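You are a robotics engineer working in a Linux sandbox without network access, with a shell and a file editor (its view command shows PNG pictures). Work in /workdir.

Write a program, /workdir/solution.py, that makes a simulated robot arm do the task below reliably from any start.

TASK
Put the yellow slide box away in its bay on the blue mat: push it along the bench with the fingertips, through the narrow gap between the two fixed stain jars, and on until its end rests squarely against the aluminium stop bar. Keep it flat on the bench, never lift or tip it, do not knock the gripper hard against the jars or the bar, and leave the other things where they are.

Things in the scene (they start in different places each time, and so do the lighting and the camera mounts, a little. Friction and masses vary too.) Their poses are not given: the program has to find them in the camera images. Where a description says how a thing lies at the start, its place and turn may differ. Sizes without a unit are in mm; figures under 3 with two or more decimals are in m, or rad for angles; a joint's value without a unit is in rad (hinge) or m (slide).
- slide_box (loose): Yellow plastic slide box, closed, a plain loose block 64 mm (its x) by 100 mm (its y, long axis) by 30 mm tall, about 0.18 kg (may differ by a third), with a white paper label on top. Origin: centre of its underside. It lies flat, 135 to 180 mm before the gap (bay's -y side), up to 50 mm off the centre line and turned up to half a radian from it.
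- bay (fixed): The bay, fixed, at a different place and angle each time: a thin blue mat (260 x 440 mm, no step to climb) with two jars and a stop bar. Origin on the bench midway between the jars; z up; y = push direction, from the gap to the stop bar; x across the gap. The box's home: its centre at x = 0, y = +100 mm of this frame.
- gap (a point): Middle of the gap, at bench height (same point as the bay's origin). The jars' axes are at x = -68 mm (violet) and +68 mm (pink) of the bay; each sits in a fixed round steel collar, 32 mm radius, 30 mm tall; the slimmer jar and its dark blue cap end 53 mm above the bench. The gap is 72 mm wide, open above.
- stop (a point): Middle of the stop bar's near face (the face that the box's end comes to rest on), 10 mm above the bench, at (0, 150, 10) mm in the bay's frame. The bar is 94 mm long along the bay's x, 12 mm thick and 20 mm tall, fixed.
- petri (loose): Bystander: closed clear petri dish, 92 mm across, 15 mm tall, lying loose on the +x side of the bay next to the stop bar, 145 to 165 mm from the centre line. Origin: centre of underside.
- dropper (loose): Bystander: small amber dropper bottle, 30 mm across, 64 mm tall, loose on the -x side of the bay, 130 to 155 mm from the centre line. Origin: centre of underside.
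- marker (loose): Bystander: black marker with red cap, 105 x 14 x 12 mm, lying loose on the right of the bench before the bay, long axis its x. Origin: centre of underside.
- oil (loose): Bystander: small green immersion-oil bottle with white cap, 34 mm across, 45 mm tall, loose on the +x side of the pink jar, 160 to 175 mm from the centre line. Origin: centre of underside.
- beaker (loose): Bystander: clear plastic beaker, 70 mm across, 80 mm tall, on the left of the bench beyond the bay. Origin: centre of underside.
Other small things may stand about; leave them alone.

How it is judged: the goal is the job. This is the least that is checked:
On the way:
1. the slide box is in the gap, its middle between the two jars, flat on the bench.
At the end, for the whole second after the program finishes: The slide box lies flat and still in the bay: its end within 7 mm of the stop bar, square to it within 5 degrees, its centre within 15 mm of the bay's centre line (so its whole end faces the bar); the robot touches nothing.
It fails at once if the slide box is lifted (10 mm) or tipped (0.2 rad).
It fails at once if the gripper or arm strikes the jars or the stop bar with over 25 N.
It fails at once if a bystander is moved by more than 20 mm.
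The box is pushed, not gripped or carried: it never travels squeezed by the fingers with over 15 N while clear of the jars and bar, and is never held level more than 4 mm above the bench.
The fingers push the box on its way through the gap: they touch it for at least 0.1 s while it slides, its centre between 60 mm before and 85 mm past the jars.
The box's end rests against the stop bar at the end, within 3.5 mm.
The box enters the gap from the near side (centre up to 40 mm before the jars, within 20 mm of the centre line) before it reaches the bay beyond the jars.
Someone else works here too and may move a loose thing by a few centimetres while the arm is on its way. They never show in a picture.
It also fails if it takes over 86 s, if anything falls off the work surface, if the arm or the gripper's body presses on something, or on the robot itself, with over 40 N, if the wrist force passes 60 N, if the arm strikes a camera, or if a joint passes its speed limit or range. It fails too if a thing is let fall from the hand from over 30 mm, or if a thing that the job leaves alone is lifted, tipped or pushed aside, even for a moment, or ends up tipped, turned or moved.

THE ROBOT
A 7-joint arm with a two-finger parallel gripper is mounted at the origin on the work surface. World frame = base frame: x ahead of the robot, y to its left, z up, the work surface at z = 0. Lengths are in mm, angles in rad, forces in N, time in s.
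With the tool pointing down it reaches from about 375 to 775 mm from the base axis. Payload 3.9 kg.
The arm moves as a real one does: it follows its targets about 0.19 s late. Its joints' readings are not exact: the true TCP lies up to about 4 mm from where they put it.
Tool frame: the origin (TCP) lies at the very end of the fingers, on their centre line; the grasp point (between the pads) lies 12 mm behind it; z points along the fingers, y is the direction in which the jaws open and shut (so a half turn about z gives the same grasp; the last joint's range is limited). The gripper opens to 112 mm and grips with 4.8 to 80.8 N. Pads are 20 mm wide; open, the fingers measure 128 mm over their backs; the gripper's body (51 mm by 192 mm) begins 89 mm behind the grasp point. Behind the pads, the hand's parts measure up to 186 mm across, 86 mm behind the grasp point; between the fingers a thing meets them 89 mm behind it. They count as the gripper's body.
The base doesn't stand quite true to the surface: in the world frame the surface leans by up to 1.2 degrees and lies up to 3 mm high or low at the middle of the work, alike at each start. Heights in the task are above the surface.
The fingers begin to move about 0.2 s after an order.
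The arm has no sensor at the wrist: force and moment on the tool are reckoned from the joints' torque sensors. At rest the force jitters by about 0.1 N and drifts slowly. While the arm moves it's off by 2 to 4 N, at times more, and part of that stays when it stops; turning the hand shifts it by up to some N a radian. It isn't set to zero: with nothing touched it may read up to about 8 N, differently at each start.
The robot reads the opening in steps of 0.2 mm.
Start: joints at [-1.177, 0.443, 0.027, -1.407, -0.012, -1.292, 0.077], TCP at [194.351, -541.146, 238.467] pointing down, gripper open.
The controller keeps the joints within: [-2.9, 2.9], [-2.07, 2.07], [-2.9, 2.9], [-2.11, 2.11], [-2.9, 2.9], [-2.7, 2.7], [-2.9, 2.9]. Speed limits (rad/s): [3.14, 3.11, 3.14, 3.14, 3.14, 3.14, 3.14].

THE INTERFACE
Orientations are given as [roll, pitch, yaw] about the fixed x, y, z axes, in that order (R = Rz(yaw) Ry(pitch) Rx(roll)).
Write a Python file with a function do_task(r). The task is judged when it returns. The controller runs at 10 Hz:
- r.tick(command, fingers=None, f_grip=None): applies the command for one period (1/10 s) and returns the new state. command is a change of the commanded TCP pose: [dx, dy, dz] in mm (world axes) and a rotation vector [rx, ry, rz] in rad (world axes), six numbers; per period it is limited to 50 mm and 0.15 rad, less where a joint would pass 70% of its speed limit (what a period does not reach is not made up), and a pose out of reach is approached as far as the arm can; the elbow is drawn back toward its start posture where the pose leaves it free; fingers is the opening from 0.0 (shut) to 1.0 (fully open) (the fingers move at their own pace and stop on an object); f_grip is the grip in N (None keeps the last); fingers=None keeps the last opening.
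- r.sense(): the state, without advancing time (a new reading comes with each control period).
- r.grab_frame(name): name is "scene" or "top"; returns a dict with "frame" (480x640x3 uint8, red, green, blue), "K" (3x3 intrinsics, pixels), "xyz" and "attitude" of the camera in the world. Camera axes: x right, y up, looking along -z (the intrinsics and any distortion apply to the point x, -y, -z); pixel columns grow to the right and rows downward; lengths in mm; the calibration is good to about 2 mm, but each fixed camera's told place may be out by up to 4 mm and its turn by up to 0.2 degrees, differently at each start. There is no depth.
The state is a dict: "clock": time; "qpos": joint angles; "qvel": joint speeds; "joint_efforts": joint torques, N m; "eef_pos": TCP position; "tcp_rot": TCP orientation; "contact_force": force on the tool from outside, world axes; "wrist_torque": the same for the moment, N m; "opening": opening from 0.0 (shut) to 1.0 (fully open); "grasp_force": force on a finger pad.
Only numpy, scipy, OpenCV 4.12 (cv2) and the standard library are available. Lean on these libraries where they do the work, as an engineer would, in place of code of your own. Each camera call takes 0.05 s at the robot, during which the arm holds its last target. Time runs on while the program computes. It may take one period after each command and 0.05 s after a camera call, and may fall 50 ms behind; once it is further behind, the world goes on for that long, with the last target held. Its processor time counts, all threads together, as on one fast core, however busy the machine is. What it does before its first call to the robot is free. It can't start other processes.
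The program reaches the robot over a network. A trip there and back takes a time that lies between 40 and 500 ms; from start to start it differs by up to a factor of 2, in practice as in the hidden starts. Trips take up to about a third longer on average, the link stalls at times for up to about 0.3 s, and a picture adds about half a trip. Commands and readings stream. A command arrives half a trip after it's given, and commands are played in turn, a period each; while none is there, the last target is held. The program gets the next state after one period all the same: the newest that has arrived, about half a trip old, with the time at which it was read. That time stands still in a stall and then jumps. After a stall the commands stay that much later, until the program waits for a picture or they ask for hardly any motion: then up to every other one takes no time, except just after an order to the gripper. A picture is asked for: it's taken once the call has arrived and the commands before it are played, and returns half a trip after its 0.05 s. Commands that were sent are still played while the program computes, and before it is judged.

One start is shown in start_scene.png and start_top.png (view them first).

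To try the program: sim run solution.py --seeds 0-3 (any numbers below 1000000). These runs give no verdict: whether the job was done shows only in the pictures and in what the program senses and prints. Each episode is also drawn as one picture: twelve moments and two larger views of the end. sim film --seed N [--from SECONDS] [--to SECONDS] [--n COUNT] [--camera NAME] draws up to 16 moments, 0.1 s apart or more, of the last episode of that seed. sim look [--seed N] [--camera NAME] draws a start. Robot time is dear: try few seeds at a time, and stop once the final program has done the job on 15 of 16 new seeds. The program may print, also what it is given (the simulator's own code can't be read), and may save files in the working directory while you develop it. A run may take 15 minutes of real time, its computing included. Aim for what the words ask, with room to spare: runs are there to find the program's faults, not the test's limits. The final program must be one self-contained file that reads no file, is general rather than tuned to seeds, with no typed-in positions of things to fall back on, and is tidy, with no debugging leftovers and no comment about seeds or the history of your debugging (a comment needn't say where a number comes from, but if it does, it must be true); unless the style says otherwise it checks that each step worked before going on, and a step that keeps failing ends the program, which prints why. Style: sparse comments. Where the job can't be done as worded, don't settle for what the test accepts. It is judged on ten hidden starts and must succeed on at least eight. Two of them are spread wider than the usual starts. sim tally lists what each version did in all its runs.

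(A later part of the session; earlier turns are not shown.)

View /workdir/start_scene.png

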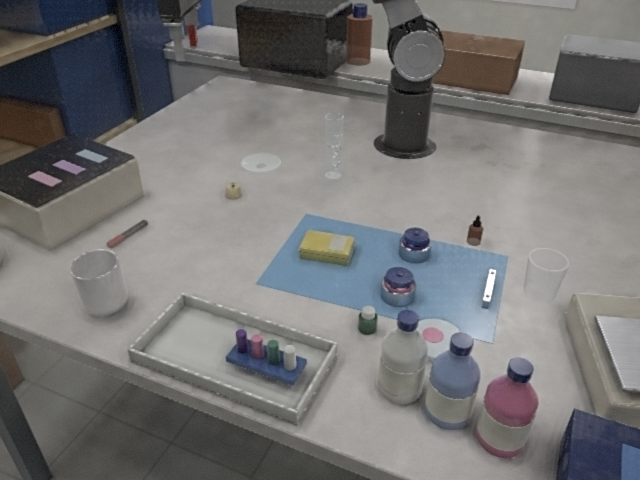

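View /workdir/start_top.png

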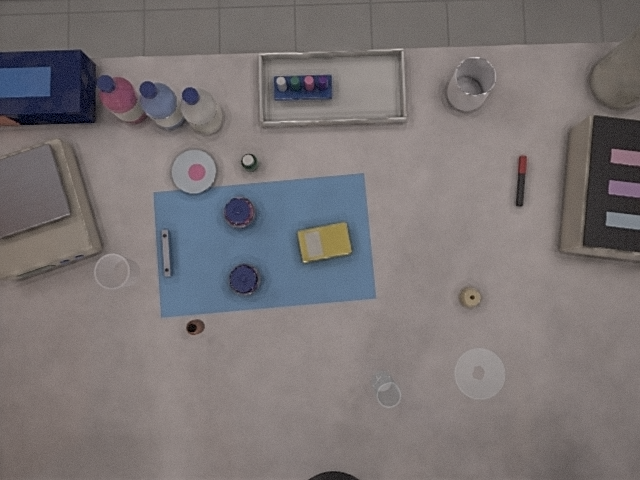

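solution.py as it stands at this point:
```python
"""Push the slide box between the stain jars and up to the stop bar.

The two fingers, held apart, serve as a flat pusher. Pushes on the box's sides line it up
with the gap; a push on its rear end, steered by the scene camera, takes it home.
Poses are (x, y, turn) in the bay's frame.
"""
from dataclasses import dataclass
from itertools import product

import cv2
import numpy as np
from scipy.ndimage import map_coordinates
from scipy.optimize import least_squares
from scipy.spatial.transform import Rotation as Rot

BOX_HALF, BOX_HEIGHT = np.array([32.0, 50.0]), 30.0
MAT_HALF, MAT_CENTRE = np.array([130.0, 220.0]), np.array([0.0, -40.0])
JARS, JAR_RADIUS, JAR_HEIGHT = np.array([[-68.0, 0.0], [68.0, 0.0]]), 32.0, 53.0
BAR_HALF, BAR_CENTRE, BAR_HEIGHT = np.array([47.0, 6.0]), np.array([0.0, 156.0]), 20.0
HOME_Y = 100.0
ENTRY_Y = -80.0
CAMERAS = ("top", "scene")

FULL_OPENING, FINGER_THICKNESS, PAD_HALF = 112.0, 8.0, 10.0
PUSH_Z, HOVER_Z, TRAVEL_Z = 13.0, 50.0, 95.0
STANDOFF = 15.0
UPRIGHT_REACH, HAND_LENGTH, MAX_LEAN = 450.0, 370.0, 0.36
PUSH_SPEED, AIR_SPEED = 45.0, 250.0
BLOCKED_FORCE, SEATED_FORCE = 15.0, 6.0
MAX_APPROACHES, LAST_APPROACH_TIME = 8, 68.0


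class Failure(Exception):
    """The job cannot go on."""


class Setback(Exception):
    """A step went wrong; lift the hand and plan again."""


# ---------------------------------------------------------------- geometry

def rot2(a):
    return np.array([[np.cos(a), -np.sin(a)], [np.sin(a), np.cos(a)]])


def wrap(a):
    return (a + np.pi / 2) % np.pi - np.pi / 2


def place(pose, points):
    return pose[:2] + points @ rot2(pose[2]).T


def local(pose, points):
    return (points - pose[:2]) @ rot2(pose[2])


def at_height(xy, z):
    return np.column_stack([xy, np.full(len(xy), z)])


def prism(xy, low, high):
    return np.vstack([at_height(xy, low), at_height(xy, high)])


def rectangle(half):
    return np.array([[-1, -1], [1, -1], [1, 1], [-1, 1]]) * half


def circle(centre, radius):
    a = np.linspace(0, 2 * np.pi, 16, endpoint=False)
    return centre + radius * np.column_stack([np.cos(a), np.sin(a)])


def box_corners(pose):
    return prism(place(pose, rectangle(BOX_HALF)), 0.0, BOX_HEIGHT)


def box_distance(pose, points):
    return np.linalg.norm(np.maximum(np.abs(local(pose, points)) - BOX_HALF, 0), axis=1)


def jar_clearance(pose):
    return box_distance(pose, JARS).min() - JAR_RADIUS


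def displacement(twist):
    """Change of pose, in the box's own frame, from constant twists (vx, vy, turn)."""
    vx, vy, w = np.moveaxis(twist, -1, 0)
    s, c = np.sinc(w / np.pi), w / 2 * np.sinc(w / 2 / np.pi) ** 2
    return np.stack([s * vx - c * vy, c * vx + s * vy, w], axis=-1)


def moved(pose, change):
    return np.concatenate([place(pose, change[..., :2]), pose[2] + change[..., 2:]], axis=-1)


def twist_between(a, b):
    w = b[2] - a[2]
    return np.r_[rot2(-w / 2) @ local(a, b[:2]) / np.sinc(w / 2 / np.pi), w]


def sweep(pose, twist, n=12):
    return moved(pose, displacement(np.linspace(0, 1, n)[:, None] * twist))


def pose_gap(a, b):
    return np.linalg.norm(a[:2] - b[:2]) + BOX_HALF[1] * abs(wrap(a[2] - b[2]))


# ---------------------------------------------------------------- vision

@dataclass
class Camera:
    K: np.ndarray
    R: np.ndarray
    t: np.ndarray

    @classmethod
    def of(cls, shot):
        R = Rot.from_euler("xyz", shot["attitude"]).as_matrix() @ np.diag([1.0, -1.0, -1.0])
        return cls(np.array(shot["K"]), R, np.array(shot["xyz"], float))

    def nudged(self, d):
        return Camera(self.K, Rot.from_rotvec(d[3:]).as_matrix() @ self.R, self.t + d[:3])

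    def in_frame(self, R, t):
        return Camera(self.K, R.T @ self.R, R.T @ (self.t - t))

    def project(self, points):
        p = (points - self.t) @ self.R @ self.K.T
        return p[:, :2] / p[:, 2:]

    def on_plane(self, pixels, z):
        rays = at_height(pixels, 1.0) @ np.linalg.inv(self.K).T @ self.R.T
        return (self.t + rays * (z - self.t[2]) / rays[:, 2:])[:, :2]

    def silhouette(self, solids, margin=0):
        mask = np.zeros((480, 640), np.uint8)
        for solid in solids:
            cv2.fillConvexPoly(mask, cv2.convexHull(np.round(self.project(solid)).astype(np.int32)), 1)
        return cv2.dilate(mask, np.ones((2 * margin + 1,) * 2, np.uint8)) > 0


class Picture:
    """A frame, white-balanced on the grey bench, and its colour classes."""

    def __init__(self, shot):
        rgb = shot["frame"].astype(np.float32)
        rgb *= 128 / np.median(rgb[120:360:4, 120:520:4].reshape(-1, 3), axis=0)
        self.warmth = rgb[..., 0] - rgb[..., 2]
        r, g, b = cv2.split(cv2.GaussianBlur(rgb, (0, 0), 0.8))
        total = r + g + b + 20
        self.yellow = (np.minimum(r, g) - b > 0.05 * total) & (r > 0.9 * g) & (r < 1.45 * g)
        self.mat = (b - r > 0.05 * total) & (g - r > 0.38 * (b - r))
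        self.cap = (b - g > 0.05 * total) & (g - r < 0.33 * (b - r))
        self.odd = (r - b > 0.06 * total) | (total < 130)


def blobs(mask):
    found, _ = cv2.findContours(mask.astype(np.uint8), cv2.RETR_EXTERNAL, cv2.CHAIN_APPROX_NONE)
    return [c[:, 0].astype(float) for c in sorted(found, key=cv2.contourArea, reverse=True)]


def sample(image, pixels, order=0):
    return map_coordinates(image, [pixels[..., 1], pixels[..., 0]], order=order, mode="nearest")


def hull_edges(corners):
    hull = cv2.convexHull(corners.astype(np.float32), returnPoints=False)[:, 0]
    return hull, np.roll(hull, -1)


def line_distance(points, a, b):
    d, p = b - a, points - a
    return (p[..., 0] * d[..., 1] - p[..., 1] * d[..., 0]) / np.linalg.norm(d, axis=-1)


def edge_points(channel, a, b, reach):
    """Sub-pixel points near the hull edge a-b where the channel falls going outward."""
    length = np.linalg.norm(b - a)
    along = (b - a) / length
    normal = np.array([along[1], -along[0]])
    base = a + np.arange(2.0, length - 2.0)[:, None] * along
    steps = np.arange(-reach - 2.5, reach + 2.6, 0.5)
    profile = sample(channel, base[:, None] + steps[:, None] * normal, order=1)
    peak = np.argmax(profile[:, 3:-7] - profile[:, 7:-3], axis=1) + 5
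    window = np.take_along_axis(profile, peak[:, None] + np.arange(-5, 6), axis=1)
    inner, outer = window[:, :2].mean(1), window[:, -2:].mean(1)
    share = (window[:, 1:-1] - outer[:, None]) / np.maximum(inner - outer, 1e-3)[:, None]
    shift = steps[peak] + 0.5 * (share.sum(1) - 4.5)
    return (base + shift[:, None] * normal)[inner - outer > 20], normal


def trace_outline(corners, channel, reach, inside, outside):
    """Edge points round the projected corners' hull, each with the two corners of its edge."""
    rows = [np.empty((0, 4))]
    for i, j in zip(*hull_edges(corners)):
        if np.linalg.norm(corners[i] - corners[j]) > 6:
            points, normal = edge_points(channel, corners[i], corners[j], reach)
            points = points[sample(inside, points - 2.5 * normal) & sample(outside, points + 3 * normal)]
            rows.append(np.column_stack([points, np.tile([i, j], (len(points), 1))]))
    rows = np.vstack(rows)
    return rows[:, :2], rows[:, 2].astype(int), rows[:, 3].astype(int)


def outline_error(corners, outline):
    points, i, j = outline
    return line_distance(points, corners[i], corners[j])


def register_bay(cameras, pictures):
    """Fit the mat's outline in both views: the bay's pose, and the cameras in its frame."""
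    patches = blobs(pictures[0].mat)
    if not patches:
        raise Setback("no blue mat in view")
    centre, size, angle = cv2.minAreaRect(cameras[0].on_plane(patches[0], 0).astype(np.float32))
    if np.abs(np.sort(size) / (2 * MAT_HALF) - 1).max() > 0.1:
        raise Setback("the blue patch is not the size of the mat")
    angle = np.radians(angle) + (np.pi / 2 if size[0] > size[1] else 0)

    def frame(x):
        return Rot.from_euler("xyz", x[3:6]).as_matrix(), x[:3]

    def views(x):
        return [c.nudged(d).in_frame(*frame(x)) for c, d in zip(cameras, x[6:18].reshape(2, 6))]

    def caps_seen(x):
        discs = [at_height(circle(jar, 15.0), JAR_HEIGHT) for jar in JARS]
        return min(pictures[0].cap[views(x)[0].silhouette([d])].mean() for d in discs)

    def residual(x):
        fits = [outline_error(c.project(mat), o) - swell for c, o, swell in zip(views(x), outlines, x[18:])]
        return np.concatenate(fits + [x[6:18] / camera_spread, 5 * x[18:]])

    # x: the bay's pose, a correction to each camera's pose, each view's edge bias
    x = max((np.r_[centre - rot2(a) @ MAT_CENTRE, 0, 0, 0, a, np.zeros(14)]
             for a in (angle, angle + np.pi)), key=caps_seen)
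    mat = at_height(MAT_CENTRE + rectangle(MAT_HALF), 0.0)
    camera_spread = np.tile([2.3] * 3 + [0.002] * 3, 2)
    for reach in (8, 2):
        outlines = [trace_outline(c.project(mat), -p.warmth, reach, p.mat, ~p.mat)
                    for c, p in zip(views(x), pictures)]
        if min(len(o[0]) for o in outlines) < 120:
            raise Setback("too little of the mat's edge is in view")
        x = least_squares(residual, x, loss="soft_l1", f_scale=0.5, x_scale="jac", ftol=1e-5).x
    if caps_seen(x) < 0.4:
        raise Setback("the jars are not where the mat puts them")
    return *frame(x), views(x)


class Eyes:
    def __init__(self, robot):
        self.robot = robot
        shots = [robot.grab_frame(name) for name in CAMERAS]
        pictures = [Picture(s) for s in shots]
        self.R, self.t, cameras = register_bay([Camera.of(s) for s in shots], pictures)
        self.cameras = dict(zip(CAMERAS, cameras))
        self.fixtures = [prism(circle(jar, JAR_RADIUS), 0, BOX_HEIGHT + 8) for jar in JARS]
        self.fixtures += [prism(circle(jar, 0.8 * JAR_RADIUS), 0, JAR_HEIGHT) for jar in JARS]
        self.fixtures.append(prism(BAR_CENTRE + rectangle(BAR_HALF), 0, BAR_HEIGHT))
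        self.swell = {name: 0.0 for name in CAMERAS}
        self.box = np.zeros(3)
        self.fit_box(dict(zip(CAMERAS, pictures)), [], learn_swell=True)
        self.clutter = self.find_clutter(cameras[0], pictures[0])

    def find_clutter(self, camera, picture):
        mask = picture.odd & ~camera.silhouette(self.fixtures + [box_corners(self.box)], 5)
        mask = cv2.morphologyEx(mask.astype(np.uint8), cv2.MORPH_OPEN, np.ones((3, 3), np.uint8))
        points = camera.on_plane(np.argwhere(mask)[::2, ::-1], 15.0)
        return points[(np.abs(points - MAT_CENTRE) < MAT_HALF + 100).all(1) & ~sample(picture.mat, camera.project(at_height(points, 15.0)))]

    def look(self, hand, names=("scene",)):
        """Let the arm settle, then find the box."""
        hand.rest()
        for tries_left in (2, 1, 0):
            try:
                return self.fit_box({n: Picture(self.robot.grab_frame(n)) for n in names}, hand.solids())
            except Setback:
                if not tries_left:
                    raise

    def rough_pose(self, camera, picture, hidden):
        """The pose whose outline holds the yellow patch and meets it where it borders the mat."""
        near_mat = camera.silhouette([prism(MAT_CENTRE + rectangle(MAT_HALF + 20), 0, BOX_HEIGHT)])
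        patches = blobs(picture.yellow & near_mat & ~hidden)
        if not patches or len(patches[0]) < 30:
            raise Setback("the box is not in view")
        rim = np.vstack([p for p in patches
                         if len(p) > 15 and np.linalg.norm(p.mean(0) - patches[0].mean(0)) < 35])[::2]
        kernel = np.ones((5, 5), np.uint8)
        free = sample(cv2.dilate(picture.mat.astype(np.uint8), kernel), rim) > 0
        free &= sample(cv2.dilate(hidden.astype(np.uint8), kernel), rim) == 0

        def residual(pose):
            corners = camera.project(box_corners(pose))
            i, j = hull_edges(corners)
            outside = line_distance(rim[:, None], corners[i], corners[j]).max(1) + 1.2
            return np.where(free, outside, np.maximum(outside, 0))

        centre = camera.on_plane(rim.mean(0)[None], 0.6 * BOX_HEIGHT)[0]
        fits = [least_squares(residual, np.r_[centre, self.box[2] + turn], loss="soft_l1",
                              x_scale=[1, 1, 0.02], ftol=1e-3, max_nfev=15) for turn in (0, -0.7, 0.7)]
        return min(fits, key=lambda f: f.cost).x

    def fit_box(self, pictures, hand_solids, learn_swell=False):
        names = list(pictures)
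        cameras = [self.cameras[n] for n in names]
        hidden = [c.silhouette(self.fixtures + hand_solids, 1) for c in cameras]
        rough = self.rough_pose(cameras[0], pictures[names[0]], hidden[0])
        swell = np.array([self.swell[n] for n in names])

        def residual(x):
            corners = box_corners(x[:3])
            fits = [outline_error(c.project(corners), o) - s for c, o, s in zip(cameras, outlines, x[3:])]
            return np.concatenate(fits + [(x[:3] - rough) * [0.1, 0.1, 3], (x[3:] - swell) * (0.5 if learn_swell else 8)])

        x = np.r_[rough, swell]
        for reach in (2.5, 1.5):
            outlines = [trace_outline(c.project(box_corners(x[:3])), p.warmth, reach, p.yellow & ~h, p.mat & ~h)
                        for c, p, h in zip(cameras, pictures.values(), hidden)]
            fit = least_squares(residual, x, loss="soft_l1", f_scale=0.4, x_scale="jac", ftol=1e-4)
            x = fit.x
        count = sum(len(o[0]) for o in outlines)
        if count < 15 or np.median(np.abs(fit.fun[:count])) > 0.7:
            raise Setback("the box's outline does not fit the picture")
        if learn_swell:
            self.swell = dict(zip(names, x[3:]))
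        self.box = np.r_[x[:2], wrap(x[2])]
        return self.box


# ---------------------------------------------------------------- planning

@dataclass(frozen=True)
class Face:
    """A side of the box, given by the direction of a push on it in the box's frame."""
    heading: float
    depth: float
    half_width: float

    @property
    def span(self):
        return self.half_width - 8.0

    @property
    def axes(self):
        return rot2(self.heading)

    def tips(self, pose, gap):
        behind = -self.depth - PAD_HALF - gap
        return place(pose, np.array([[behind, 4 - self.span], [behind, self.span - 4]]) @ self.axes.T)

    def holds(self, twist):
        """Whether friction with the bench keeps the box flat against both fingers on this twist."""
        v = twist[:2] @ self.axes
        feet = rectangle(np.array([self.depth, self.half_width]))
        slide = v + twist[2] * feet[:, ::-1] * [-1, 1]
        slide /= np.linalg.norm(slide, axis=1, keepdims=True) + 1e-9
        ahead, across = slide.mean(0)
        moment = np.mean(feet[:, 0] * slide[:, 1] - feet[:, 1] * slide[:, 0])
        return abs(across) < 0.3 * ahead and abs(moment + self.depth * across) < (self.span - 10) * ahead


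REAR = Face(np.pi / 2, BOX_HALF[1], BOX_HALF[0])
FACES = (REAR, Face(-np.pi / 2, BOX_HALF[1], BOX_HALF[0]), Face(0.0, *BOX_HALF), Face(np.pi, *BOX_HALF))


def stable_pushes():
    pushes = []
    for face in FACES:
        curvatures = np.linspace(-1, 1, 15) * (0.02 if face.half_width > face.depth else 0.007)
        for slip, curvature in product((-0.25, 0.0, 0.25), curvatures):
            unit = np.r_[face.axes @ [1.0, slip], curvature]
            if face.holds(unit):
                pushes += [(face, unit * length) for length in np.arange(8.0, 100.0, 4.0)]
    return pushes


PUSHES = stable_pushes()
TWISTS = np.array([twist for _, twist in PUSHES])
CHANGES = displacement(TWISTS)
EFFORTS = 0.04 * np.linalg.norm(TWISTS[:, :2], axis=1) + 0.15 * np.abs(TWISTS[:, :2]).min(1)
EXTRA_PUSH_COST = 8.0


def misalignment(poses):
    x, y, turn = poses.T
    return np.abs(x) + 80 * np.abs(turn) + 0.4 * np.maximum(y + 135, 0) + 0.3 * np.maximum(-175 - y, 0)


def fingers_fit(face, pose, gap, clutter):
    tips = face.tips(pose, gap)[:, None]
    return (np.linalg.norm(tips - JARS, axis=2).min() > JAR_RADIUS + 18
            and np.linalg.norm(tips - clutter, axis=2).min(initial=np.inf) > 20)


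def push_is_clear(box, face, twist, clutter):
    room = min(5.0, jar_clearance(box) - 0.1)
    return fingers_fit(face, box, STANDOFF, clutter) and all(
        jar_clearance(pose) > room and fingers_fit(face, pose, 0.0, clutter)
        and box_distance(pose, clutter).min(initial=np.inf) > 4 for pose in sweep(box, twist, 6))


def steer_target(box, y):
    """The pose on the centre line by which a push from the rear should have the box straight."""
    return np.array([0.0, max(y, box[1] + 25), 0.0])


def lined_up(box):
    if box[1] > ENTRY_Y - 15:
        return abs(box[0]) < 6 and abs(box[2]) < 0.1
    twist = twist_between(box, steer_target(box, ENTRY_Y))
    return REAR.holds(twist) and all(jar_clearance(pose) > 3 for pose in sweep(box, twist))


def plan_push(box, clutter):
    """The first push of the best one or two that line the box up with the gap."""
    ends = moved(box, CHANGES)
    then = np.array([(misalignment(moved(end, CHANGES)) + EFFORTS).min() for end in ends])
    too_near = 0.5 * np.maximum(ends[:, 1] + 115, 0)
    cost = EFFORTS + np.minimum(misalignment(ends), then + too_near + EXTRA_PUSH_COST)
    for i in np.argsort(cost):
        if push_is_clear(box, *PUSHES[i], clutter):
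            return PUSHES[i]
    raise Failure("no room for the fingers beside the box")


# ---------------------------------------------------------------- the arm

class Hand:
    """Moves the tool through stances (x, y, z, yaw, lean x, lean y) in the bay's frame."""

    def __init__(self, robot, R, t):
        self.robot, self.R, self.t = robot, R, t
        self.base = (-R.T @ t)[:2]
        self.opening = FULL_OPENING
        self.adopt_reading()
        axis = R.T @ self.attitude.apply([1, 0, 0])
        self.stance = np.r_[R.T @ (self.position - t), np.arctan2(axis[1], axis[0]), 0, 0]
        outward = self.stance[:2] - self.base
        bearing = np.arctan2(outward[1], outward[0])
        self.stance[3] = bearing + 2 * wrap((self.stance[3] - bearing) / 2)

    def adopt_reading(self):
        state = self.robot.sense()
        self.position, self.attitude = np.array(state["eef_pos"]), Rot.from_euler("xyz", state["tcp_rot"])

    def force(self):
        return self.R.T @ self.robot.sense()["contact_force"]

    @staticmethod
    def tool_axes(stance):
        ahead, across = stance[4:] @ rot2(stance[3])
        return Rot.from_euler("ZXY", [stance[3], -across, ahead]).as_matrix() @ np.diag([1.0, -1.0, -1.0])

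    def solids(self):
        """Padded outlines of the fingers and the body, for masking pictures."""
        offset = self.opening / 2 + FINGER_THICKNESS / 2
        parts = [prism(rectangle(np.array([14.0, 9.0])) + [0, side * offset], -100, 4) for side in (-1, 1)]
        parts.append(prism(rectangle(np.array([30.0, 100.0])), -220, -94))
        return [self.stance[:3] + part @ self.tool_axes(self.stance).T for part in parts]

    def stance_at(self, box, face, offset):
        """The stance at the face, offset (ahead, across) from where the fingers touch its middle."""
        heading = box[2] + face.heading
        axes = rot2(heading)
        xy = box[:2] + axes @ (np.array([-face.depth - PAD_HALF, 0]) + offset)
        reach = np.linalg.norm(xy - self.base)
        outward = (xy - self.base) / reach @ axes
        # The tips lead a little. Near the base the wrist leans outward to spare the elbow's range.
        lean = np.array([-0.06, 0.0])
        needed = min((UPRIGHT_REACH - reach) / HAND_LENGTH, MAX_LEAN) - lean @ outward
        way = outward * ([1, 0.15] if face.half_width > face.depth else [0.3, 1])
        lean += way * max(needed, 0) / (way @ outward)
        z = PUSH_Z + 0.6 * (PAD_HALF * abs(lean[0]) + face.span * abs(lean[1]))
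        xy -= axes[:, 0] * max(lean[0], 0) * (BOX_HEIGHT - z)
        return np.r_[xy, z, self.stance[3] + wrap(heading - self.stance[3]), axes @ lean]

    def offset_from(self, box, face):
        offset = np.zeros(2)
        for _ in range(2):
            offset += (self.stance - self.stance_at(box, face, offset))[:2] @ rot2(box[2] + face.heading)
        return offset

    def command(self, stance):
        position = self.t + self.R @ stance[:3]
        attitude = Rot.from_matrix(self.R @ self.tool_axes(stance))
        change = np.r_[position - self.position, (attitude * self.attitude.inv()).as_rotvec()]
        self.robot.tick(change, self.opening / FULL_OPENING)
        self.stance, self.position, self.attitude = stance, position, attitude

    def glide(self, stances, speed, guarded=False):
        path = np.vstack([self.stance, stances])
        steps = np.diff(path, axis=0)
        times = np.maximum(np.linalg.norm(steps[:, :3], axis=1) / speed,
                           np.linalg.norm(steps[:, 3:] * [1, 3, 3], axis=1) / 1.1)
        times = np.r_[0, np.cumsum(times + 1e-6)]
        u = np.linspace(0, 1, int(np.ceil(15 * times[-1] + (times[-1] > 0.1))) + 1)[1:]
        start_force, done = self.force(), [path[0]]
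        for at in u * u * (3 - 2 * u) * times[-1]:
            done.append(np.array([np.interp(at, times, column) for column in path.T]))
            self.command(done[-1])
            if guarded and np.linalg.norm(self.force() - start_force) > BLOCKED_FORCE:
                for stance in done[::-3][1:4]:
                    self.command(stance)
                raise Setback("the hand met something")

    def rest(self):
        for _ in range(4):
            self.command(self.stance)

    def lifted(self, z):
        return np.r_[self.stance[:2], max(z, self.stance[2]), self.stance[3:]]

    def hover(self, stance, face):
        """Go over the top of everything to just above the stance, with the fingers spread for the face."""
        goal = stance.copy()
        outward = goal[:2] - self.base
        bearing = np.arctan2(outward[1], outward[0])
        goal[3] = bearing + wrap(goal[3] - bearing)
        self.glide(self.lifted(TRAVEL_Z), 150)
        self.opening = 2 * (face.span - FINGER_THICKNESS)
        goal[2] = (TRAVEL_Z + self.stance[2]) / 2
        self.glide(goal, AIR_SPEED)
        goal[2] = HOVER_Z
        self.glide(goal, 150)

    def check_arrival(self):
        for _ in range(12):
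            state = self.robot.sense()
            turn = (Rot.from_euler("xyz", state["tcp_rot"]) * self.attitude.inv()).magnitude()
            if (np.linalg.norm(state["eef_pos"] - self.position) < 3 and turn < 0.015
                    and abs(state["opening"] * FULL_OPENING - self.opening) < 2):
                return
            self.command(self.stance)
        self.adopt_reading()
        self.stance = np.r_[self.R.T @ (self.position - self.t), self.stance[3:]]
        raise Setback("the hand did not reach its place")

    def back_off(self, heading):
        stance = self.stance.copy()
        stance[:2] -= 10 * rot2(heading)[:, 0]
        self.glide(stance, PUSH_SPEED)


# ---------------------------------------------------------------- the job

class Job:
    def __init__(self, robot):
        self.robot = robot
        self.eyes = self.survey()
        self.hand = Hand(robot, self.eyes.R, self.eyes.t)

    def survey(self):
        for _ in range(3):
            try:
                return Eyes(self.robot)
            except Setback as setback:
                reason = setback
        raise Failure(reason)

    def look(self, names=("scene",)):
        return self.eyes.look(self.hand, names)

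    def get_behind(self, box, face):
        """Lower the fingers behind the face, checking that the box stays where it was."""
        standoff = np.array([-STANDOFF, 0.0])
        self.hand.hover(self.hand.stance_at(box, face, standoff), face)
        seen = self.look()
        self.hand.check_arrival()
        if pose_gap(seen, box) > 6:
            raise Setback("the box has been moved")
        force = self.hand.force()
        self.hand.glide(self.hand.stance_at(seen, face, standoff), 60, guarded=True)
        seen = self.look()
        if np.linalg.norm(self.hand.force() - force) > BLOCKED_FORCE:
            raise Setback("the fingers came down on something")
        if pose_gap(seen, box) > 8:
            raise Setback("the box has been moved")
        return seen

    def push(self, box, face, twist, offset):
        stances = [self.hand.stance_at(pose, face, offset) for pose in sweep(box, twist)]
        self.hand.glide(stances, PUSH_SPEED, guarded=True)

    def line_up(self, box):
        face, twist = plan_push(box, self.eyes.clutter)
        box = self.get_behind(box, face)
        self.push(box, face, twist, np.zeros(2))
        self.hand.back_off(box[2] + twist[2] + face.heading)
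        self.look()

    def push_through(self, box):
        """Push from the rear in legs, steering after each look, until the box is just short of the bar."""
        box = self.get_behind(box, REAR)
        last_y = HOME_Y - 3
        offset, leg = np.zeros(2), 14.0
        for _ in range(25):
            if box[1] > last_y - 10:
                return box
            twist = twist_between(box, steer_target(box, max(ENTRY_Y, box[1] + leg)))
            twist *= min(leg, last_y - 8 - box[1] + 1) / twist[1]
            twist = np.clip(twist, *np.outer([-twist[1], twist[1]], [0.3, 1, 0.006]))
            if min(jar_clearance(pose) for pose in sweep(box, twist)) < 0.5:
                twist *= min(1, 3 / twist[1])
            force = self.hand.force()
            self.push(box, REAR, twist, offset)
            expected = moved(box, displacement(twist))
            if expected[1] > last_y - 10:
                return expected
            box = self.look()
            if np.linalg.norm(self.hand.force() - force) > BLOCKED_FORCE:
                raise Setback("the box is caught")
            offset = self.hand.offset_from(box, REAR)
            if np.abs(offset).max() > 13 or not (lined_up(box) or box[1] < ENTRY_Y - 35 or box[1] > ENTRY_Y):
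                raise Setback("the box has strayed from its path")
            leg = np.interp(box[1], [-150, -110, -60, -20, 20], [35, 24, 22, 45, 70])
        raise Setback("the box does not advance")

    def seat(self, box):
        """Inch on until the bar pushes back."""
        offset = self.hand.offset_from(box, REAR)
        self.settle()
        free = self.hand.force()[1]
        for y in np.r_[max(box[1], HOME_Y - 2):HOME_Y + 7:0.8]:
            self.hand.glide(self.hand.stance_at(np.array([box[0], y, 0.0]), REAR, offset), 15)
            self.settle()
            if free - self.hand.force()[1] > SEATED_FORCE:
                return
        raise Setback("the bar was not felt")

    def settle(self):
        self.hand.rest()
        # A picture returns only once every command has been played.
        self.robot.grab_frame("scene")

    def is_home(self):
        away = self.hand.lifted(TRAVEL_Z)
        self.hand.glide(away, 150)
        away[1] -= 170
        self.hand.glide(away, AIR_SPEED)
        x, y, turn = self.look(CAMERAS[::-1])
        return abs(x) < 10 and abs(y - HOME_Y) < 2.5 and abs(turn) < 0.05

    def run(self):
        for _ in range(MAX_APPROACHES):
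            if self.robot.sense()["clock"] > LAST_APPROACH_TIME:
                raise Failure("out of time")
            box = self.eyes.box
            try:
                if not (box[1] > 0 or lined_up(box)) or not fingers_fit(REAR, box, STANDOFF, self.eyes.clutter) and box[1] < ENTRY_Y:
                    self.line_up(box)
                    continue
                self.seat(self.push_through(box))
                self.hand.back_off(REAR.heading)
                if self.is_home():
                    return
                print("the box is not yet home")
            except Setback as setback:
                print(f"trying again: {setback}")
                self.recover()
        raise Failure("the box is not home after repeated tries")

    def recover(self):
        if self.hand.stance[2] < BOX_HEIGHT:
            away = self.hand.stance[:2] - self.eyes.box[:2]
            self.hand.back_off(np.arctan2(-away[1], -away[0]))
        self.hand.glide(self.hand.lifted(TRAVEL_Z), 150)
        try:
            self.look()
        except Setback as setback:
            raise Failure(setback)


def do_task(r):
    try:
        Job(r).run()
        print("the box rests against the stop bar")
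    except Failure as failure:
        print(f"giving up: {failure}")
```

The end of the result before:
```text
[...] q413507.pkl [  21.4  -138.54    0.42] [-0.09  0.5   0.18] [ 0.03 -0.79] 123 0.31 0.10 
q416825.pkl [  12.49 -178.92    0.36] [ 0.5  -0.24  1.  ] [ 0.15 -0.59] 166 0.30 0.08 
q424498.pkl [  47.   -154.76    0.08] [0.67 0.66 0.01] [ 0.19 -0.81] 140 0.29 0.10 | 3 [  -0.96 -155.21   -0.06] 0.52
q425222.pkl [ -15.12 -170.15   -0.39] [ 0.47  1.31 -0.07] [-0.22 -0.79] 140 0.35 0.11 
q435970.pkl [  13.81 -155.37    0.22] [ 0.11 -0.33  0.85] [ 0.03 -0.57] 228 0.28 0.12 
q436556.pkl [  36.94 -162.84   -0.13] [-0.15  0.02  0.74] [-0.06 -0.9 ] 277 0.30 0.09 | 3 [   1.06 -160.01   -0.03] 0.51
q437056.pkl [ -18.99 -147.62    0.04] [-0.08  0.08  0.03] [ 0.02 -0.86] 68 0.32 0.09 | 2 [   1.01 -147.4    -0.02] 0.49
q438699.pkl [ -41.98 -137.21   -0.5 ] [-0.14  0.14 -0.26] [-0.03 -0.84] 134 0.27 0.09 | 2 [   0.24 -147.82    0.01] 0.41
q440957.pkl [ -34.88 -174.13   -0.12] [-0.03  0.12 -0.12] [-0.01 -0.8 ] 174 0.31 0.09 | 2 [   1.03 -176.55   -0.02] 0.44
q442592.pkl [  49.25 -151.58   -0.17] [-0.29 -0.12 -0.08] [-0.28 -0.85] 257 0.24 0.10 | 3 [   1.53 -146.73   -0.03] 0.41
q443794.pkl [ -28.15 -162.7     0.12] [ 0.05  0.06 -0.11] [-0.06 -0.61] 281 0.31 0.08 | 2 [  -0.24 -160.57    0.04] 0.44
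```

```bash
cd /workdir; python3 - <<'E'
s=open('solution.py').read()
s=s.replace("then = np.array([(misalignment(moved(end, CHANGES)) + EFFORTS).min() for end in ends])","then = np.array([(misalignment(moved(end, CHANGES[::3])) + EFFORTS[::3]).min() for end in ends])")
open('solution.py','w').write(s)
E
cat > dbg_tail.py <<'E'

import pickle
np.set_printoptions(precision=1,suppress=True,linewidth=200)
_rec=[]
_fit=Eyes.fit_box
_J={}
def fit(self,pics,solids,learn_swell=False):
    prev=self.box.copy()
    try: b=_fit(self,pics,solids,learn_swell)
    except Setback as e:
        print('  fit failed',e); _rec.append((dict(_J['shots']),solids,prev,None)); raise
    _rec.append((dict(_J['shots']),solids,prev,b)); _J['eyes']=self
    s=self.robot.sense(); h=_J.get('h')
    print('%5.1f'%s['clock'],'box',b*[1,1,57.3],*(('hand',h.stance*[1,1,1,57.3,57.3,57.3],'off',h.offset_from(b,_J.get('f',REAR)),'F',h.force(),'err',s['eef_pos']-h.position,'q4 %.2f'%s['qpos'][3]) if h else ('bay',self.t,round(np.degrees(np.arctan2(self.R[1,0],self.R[0,0]))))))
    return b
Eyes.fit_box=fit
_hov=Hand.hover
def hov(self,st,face): _J['h']=self;_J['f']=face; print('  face',FACES.index(face)); _hov(self,st,face)
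Hand.hover=hov
_push=Job.push
def push(self,box,face,tw,off): print('      -> ',moved(box,displacement(tw))*[1,1,57.3]); _push(self,box,face,tw,off)
Job.push=push
_set=Job.settle
def st(self): _set(self); print('   seat',self.hand.stance[1].round(1),self.hand.force())
Job.settle=st
_do=do_task
class W:
    def __init__(s,r): s.r=r; s.tick=r.tick; s.sense=r.sense; _J['shots']={}
    def grab_frame(s,n): f=s.r.grab_frame(n); _J['shots'][n]=f; return f
def do_task(r):
    try: _do(W(r))
    finally:
        e=_J['eyes']; name='data/r%d.pkl'%int(e.t[0]*100); print(name)
        pickle.dump(({n:(c.K,c.R,c.t) for n,c in e.cameras.items()},e.swell,_rec),open(name,'wb'))
E
cat solution.py dbg_tail.py > dbg.py; sim run dbg.py --seeds 0-3
```

```text
seed 0: ran (78.17 s, 0.27 s of it while the program computed)
  peaks (forces smoothed over 0.04 s; joint_speed as a share of its limit): {'wrist_N': 21.8, 'joint_speed': 0.34}
  printed:
      0.6 box [  31.7 -138.7   13.2] bay [540.8  91.5   0.9] -19
      face 3
      6.7 box [  31.7 -138.6   13.5] hand [  87.2 -125.7   50.    13.2    3.3    0.8] off [-15.    0.4] F [-4.5 -1.  -2.8] err [-1.5 -0.3  0.1] q4 -1.59
      8.5 box [  31.1 -138.8   14.9] hand [  87.1 -125.3   13.4   13.5    3.3    0.8] off [-15.6   1.3] F [-4.1 -1.9 -1.7] err [-0.9 -0.3  0.3] q4 -1.60
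          ->  [  -0.6 -142.7   -0.8]
      fit failed the box's outline does not fit the picture
      fit failed the box's outline does not fit the picture
      fit failed the box's outline does not fit the picture
    trying again: the box's outline does not fit the picture
     14.1 box [  -1.7 -143.6   -1.1] hand [  61.2 -145.7   95.    -0.8    3.4   -0. ] off [-20.9   0.9] F [-4.3 -0.1 -3.2] err [-0.1 -0.4  0.3] q4 -1.61
      face 0
     17.9 box [  -1.5 -143.3   -1.4] hand [  -3.2 -218.5   50.    88.9   -0.1   -3.4] off [-15.2  -0.1] F [ -3.4 -10.5  -5.3] err [-2.1  0.1 -0. ] q4 -1.97
     19.7 box [  -1.6 -143.7   -1.1] hand [  -3.3 -218.3   13.4   88.6   -0.1   -3.4] off [-14.6   0.3] F [-1.7 -7.7 -3.2] err [-1.6 -0.   0.1] q4 -1.97
          ->  [  -1.2 -129.7   -0.9]
     21.4 box [  -1.4 -131.5   -1. ] hand [  -2.1 -189.7   13.4   89.2   -0.1   -3.4] off [ 1.7 -0.4] F [-2.7 -9.4 -3. ] err [ 0.  -0.4  0.6] q4 -1.95
          ->  [  -0.5 -101.6   -0.4]
     23.5 box [  -0.3 -102.1   -1. ] hand [  -0.5 -159.8   13.4   89.6   -0.    -3.4] off [ 2.3 -0.7] F [ -1.8 -10.3  -3.2] err [-0.  -0.4  0.6] q4 -1.92
          ->  [ -0.  -78.5  -0.1]
     25.3 box [  0.6 -78.4  -1. ] hand [   0.6 -136.1   13.4   90.    -0.    -3.4] off [ 2.2 -1. ] F [ -3.4 -10.3  -3.7] err [ 0.  -0.5  0.6] q4 -1.90
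          ->  [  0.1 -55.6  -0.1]
     26.9 box [  0.8 -51.6  -0.3] hand [   1.  -113.4   13.4   89.9   -0.    -3.4] off [-1.8 -0.6] F [ -2.6 -12.5  -3.9] err [0.1 0.  0.6] q4 -1.89
          ->  [ -0.  -24.8   0. ]
     28.7 box [  0.5 -28.7  -0.6] hand [  0.6 -86.6  13.4  90.    0.   -3.4] off [ 2.1 -0.7] F [-1.3 -8.9 -3.6] err [ 0.1 -0.5  0.6] q4 -1.86
          ->  [-0.  11.3  0. ]
     30.9 box [ 1.1 20.6 -1.2] hand [  0.7 -46.6  13.4  90.    0.   -3.4] off [-7.2 -0.9] F [-0.6 -9.8 -2. ] err [ 0.1 -0.5  0.7] q4 -1.82
          ->  [ 0. 90. -0.]
       seat 22.8 [-1.8 -9.8 -3. ]
       seat 30.8 [ -1.6 -10.4  -3.4]
       seat 31.6 [-1.8 -9.4 -3.9]
       seat 32.4 [-0.9 -9.8 -2.7]
       seat 33.2 [ -1.3 -10.5  -3.2]
       seat 34.0 [ -0.4 -10.4  -3.4]
       seat 34.8 [-1.7 -9.7 -3.7]
       seat 35.6 [-1.6 -8.8 -3.6]
       seat 36.4 [-2.6 -8.7 -2.2]
       seat 37.2 [-2.6 -8.  -3.4]
       seat 38.0 [-1.9 -9.4 -2.8]
       seat 38.8 [-1.9 -9.5 -2.4]
       seat 39.6 [ -1.4 -10.   -3.6]
    trying again: the bar was not felt
     46.5 box [-1.7 98.6 -0.5] hand [ 0.8 49.6 95.  90.  -0.  -3.4] off [11.1 -2.9] F [-2.1 -9.9 -3.9] err [-0.4  1.   0.2] q4 -1.64
      face 0
     48.1 box [-1.6 98.6 -0.3] hand [-2.3 23.6 50.  89.5 -0.  -3.4] off [-15.    0.4] F [ -2.1 -10.1  -3.1] err [ 0.3 -0.9  1. ] q4 -1.73
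     49.9 box [-1.5 97.8 -0.4] hand [-2.  23.6 13.4 89.7 -0.  -3.4] off [-14.2  -0.1] F [-1.2 -9.3 -3.8] err [ 0.1 -0.3  0.8] q4 -1.74
       seat 23.6 [-1.1 -9.1 -3.9]
       seat 23.8 [-1.3 -9.5 -4. ]
       seat 24.6 [ -1.2 -10.7  -4.7]
       seat 25.4 [ -0.7 -10.9  -5.2]
       seat 26.2 [ -0.8 -10.   -4.4]
       seat 27.0 [-0.8 -9.8 -3.3]
       seat 27.8 [-2.1 -9.3 -3.8]
       seat 28.6 [ -2.1 -10.1  -3.6]
       seat 29.4 [-2.1 -9.6 -2.9]
       seat 30.2 [-2.  -9.3 -2.5]
       seat 31.0 [-2.6 -9.1 -2.8]
       seat 31.8 [-2.8 -7.8 -3.8]
       seat 32.6 [-2.2 -7.6 -3.9]
    trying again: the bar was not felt
     62.0 box [-1.6 98.5 -0.2] hand [-1.4 22.6 95.  90.  -0.  -3.4] off [-15.8  -0.4] F [-2.1 -8.1 -5.2] err [-0.  -0.7  0.4] q4 -1.69
      face 0
     63.5 box [-1.7 98.4 -0.2] hand [-1.8 23.5 50.  89.8 -0.  -3.4] off [-15.   -0.1] F [-1.4 -9.5 -2.5] err [0.  0.8 1. ] q4 -1.72
     65.3 box [-1.7 98.2 -0.3] hand [-2.  23.4 13.4 89.8 -0.  -3.4] off [-14.8  -0. ] F [-2.  -9.2 -3.7] err [ 0.1 -0.3  0.7] q4 -1.75
       seat 23.4 [-2.  -9.3 -3.7]
       seat 23.4 [-1.5 -9.3 -3.5]
       seat 24.2 [-1.7 -9.3 -3.3]
       seat 25.0 [-1.3 -9.4 -3.5]
       seat 25.8 [-1.9 -9.4 -3.9]
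       seat 26.6 [ -1.  -10.   -5.2]
       seat 27.4 [-1.  -9.5 -3.9]
       seat 28.2 [-1.3 -9.3 -4.1]
       seat 29.0 [ -0.5 -10.   -3.8]
       seat 29.8 [ -0.9 -10.2  -3.4]
       seat 30.6 [ -1.4 -10.9  -4.2]
       seat 31.4 [ -2.4 -11.2  -3.8]
    trying again: the bar was not felt
     76.8 box [-1.6 98.3 -0.4] hand [-1.6 21.4 95.  90.  -0.  -3.4] off [-16.9  -0.5] F [-2.9 -9.1 -4.4] err [-0.1 -0.5  0.3] q4 -1.69
    giving up: out of time
    data/r54075.pkl
seed 1: ran (22.64 s, 0.46 s of it while the program computed)
  peaks (forces smoothed over 0.04 s; joint_speed as a share of its limit): {'wrist_N': 1.18, 'joint_speed': 0.17}
  printed:
      0.6 box [ -18.8 -161.2   -5. ] bay [423.4  74.3  -6.2] 18
      face 0
      5.8 box [ -18.8 -161.3   -4.9] hand [ -25.3 -235.9   50.   -95.    -0.3   -3.4] off [-14.9   0.2] F [-1.5 -2.   0.9] err [-0.5 -0.2  0.6] q4 -1.86
      7.5 box [ -18.9 -161.4   -4.8] hand [ -25.2 -236.    13.4  -94.9   -0.3   -3.4] off [-14.9   0. ] F [-1.3 -2.6 -0.1] err [-0.4 -0.2  0.5] q4 -1.87
          ->  [ -15.2 -147.6   -4. ]
      9.3 box [ -14.5 -146.7   -4.1] hand [ -19.3 -207.5   13.4  -94.    -0.2   -3.4] off [-0.9  0.4] F [-1.6 -2.1 -0.5] err [-0.1 -0.4  0.7] q4 -1.90
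          ->  [  -6.5 -113.    -2. ]
     11.2 box [  -6.4 -112.5   -2.4] hand [  -9.2 -173.9   13.4  -92.    -0.1   -3.4] off [-1.4  0.2] F [ 0.8 -3.3 -1.7] err [-0.1 -0.4  0.8] q4 -1.92
          ->  [ -1.4 -88.   -0.6]
     12.9 box [ -0.8 -87.3  -1. ] hand [  -2.2 -149.4   13.4  -90.6   -0.    -3.4] off [-2.   0.4] F [-1.2 -2.1  0.9] err [ 0.  -0.4  0.8] q4 -1.94
          ->  [ -0.  -64.2  -0.1]
     14.5 box [  0.5 -67.2  -0.4] hand [  -0.5 -126.3   13.4  -90.1   -0.    -3.4] off [0.9 0.6] F [-0.4 -1.6 -1.9] err [ 0.  -0.4  0.7] q4 -1.96
          ->  [  0.1 -44.9  -0. ]
     16.1 box [  0.2 -60.5   1.1] hand [  -0.6 -104.    13.4  -90.1   -0.    -3.4] off [16.5  1.7] F [-2.1 -2.9 -2.3] err [ 0.  -0.4  0.7] q4 -1.98
    trying again: the box has strayed from its path
     18.3 box [  0.4 -43.8  -0.7] hand [  -0.7 -114.    95.   -90.1   -0.    -3.4] off [-10.2   0.2] F [-0.7 -1.4 -0.5] err [-0.1 -0.3  0.4] q4 -1.91
      face 0
     19.7 box [ 18.4 -61.8  89.8] hand [  -0.6 -118.8   50.   -90.7   -0.    -3.4] off [78.8 57.1] F [-0.4 -3.4 -1.3] err [ 0.2 -0.5  1. ] q4 -1.94
    trying again: the box has been moved
     21.0 box [-17.7 -61.4  88.9] hand [  -0.6 -118.8   95.   -90.7   -0.    -3.4] off [41.7 57.1] F [-1.4 -4.4  0.5] err [-0.1 -0.2  0.3] q4 -1.91
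    giving up: no room for the fingers beside the box
    data/r42341.pkl
seed 2: ran (49.03 s, 0.33 s of it while the program computed)
  peaks (forces smoothed over 0.04 s; joint_speed as a share of its limit): {'wrist_N': 6.94, 'joint_speed': 0.23}
  printed:
      0.6 box [  10.4 -146.9  -25.3] bay [521.   48.2  -1.2] -16
      face 3
      6.0 box [   9.9 -146.7  -25.1] hand [  61.9 -171.3   50.   -25.3    3.1   -1.5] off [-15.5   0.3] F [-0.1  0.2 -1. ] err [-0.8 -0.2  0.4] q4 -1.70
      7.8 box [   9.8 -146.6  -24.9] hand [  61.6 -170.8   13.4  -25.1    3.1   -1.5] off [-15.2   0.2] F [-1.6  0.3 -2.6] err [-0.6 -0.2  0.4] q4 -1.71
          ->  [ -24.7 -136.6   -7.2]
     10.8 box [ -22.4 -135.2   -6.9] hand [  26.9 -143.2   13.4   -7.2    3.4   -0.4] off [-8.  2.] F [ 0.1 -0.2 -3.4] err [ 0.1 -0.3  0.7] q4 -1.80
      face 2
     13.9 box [ -22.5 -135.2   -7.5] hand [ -80.7 -128.1   50.    -6.9    6.    -0.3] off [-14.9  -0.5] F [ 0.5  0.9 -3.2] err [-0.1 -0.4  0.8] q4 -2.02
     15.6 box [ -22.4 -135.2   -7.4] hand [ -80.7 -127.6   13.8   -7.5    5.9   -0.4] off [-15.   0.] F [-1.2  1.5 -1.7] err [-0.3 -0.3  0.6] q4 -2.03
          ->  [   1.5 -136.7    0.4]
     18.3 box [   3.  -137.3    0.2] hand [ -50.5 -137.    13.     0.4    0.1    0.1] off [-11.1   0.4] F [-0.1  1.  -1.8] err [ 0.2 -0.4  0.6] q4 -2.05
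      face 0
     22.9 box [   3.6 -137.1   -0.1] hand [   3.3 -212.3   50.   -89.8    0.    -3.4] off [-15.2   0.2] F [-0.4 -2.6 -2.4] err [-0.8 -0.2 -1.1] q4 -1.84
     24.7 box [   3.4 -137.1    0.2] hand [   3.5 -212.1   13.4  -90.1   -0.    -3.4] off [-15.    0.1] F [ 1.1 -1.8 -1.1] err [-0.3 -0.3 -0. ] q4 -1.87
          ->  [   2.5 -123.1    0.1]
     26.6 box [   3.2 -122.1   -0.2] hand [   2.7 -183.1   13.4  -89.9    0.    -3.4] off [-1.1  0.4] F [ 0.3 -3.9 -3.7] err [0.5 1.4 0.6] q4 -1.89
          ->  [  1.1 -94.8  -0.1]
     28.3 box [  1.9 -94.8  -0.8] hand [   0.7 -155.8   13.4  -90.1   -0.    -3.4] off [-1.   0.3] F [ 0.1 -1.8 -2.5] err [0.2 0.5 0.6] q4 -1.90
          ->  [  0.1 -71.4  -0.1]
     29.9 box [  1.1 -71.7  -0.8] hand [  -0.2 -132.4   13.4  -90.1   -0.    -3.4] off [-0.7  0.5] F [-1.6 -3.6 -1.8] err [0.1 0.2 0.7] q4 -1.90
          ->  [  0.1 -49.2  -0.1]
     31.6 box [  0.5 -48.8   0.7] hand [  -0.4 -109.9   13.4  -90.1   -0.    -3.4] off [-1.2  1.7] F [ 0.2 -2.  -2.6] err [0.4 0.1 1. ] q4 -1.89
          ->  [  0.  -20.3   0. ]
     33.4 box [ -1.1 -20.8   0.5] hand [ -1.7 -81.5  13.4 -90.    0.   -3.4] off [-0.7  1.1] F [-1.3 -2.8 -1.9] err [0.4 0.2 0.6] q4 -1.89
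          ->  [ 0.  23.8 -0. ]
     35.7 box [ 0.6 23.4 -0.2] hand [ -1.1 -36.9  13.4 -90.   -0.   -3.4] off [-0.3  1.6] F [ 1.2 -2.6 -3.2] err [0.1 0.2 0.5] q4 -1.86
          ->  [ 0. 90. -0.]
       seat 29.7 [-0.4 -2.3 -1.6]
       seat 37.7 [-0.5 -3.  -3.1]
       seat 38.5 [-0.5 -2.8 -3.3]
       seat 39.3 [-0.7 -3.1 -3.8]
       seat 40.1 [-1.  -4.4 -3.9]
       seat 40.9 [-0.8 -7.7 -4.2]
       seat 41.7 [-0.4 -9.6 -3.7]
     47.7 box [  0.5 101.1  -0.1] hand [  -1.6 -138.3   95.   -90.    -0.    -3.4] off [-179.4    1.6] F [-0.6 -2.6 -3.1] err [-0.2 -1.   0.7] q4 -1.86
    the box rests against the stop bar
    data/r52104.pkl
seed 3: ran (47.72 s, 0.25 s of it while the program computed)
  peaks (forces smoothed over 0.04 s; joint_speed as a share of its limit): {'wrist_N': 11.47, 'joint_speed': 0.25}
  printed:
      0.5 box [ -40.7 -160.6  -19.5] bay [457.9  50.6  -2.8] 3
      face 2
      5.7 box [ -40.2 -160.3  -19.5] hand [ -97.1 -140.6   50.   -19.5    9.7   -3.4] off [-15.3  -0.5] F [ 1.2  0.8 -0.4] err [-1.4 -0.1  0.4] q4 -2.05
      7.3 box [ -40.3 -160.3  -19.4] hand [ -96.6 -140.3   14.1  -19.5    9.6   -3.3] off [-14.9   0.2] F [-0.8  0.1  1.1] err [-0.9 -0.2  0.5] q4 -2.06
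          ->  [  -1.1 -166.9    0.2]
     10.5 box [  -2.3 -167.2   -0.3] hand [ -53.5 -167.1   13.3    0.2    1.4   -0.2] off [-8.4 -0.2] F [-1.2  0.4  0.2] err [ 0.4 -0.3  1.2] q4 -2.06
      face 0
     15.2 box [  -2.2 -167.    -0.1] hand [  -2.6 -242.2   50.   -90.3   -0.    -3.4] off [-15.1   0.2] F [-0.8 -0.7 -0.7] err [-1.1 -0.1 -1.9] q4 -1.78
     16.9 box [  -2.2 -167.2   -0.2] hand [  -2.4 -242.    13.4  -90.1   -0.    -3.4] off [-14.8  -0.1] F [-0.8 -0.6 -0.1] err [-0.4 -0.2 -0.2] q4 -1.81
          ->  [  -1.8 -153.2   -0.2]
     18.6 box [  -1.  -155.9   -0.2] hand [  -2.  -213.2   13.4  -90.2   -0.    -3.4] off [2.7 0.8] F [ 2.8 -3.   0.3] err [0.4 0.7 0.6] q4 -1.86
          ->  [  -0.5 -121.    -0.1]
     20.5 box [  -0.6 -121.4   -0.8] hand [  -1.4 -178.2   13.4  -90.1   -0.    -3.4] off [ 3.2 -0.1] F [0.6 0.1 0.6] err [ 0.1 -0.1  0.6] q4 -1.90
          ->  [ -0.1 -94.3  -0.3]
     22.2 box [  0.6 -95.2  -0.5] hand [  -0.4 -151.1   13.4  -90.3   -0.    -3.4] off [4.1 0.5] F [ 1.9 -0.7  1.1] err [-0.2 -1.1  0.7] q4 -1.92
          ->  [  0.  -71.8  -0. ]
     23.7 box [  0.3 -71.1  -0.3] hand [  -0.5 -127.7   13.4  -90.    -0.    -3.4] off [3.5 0.5] F [ 2.8 -0.6  0.2] err [ 0.1 -0.3  0.6] q4 -1.94
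          ->  [  0.  -48.7  -0. ]
     25.2 box [  0.3 -83.   -0. ] hand [  -0.5 -105.2   13.4  -90.    -0.    -3.4] off [37.7  0.8] F [ 0.6 -0.4  0. ] err [0.2 0.1 0.6] q4 -1.95
    trying again: the box has strayed from its path
     27.3 box [  0.6 -48.2  -0.9] hand [  -0.9 -115.2   95.   -90.    -0.    -3.4] off [-7.   0.5] F [ 1.6 -1.3 -0. ] err [-0.2 -0.6  0.4] q4 -1.89
      face 0
     28.7 box [  0.7 -48.1  -0.9] hand [  -0.5 -123.2   50.   -90.9   -0.1   -3.4] off [-15.1   0. ] F [ 2.4  0.  -0.1] err [ 0.3 -0.4  1. ] q4 -1.92
     30.4 box [  0.6 -48.   -0.8] hand [  -0.5 -123.1   13.4  -90.9   -0.1   -3.4] off [-15.1  -0.1] F [ 2.1 -0.2  2. ] err [ 0.1 -0.3  0.8] q4 -1.95
          ->  [  0.3 -34.   -0.4]
     32.1 box [  1.6 -37.2  -0.2] hand [ -0.1 -94.   13.4 -90.4  -0.   -3.4] off [3.2 1.5] F [ 1.  -1.6 -0.2] err [ 0.1 -0.1  0.6] q4 -1.96
          ->  [-0.  -2.1  0. ]
     34.0 box [ 0.3 -3.4  0.2] hand [ -1.5 -58.9  13.4 -90.    0.   -3.4] off [4.5 2.1] F [ 0.6 -0.7 -1.4] err [ 0.1 -0.4  0.6] q4 -1.98
          ->  [ 0. 52.  0.]
     36.6 box [-0.1 52.1 -0.8] hand [ -2.1  -3.5  13.4 -90.    0.   -3.4] off [4.3 1.1] F [ 0.4 -0.5 -0.4] err [ 0.1 -0.4  0.7] q4 -1.99
          ->  [ 0.1 90.  -0.4]
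       seat 34.4 [ 0.8 -2.2  0.2]
       seat 42.3 [ 0.8 -1.2  2. ]
       seat 43.1 [-0.1 -1.5  2.3]
       seat 43.9 [ 0.9 -3.4  0.5]
       seat 44.7 [ 0.8 -8.1  0.7]
       seat 45.5 [  1.  -11.3   4. ]
     46.4 box [  1.3 101.   -0.5] hand [  -1.  -134.5   95.   -90.    -0.    -3.4] off [-175.4    0.1] F [ 1.  -0.7 -0.3] err [ 0.1 -0.3  0.8] q4 -1.87
    the box rests against the stop bar
    data/r45788.pkl
seed 0 drawn, picture: /workdir/pics/film_25_0.png
seed 1 drawn, picture: /workdir/pics/film_25_1.png
seed 2 drawn, picture: /workdir/pics/film_25_2.png
seed 3 drawn, picture: /workdir/pics/film_25_3.png
4 run
```

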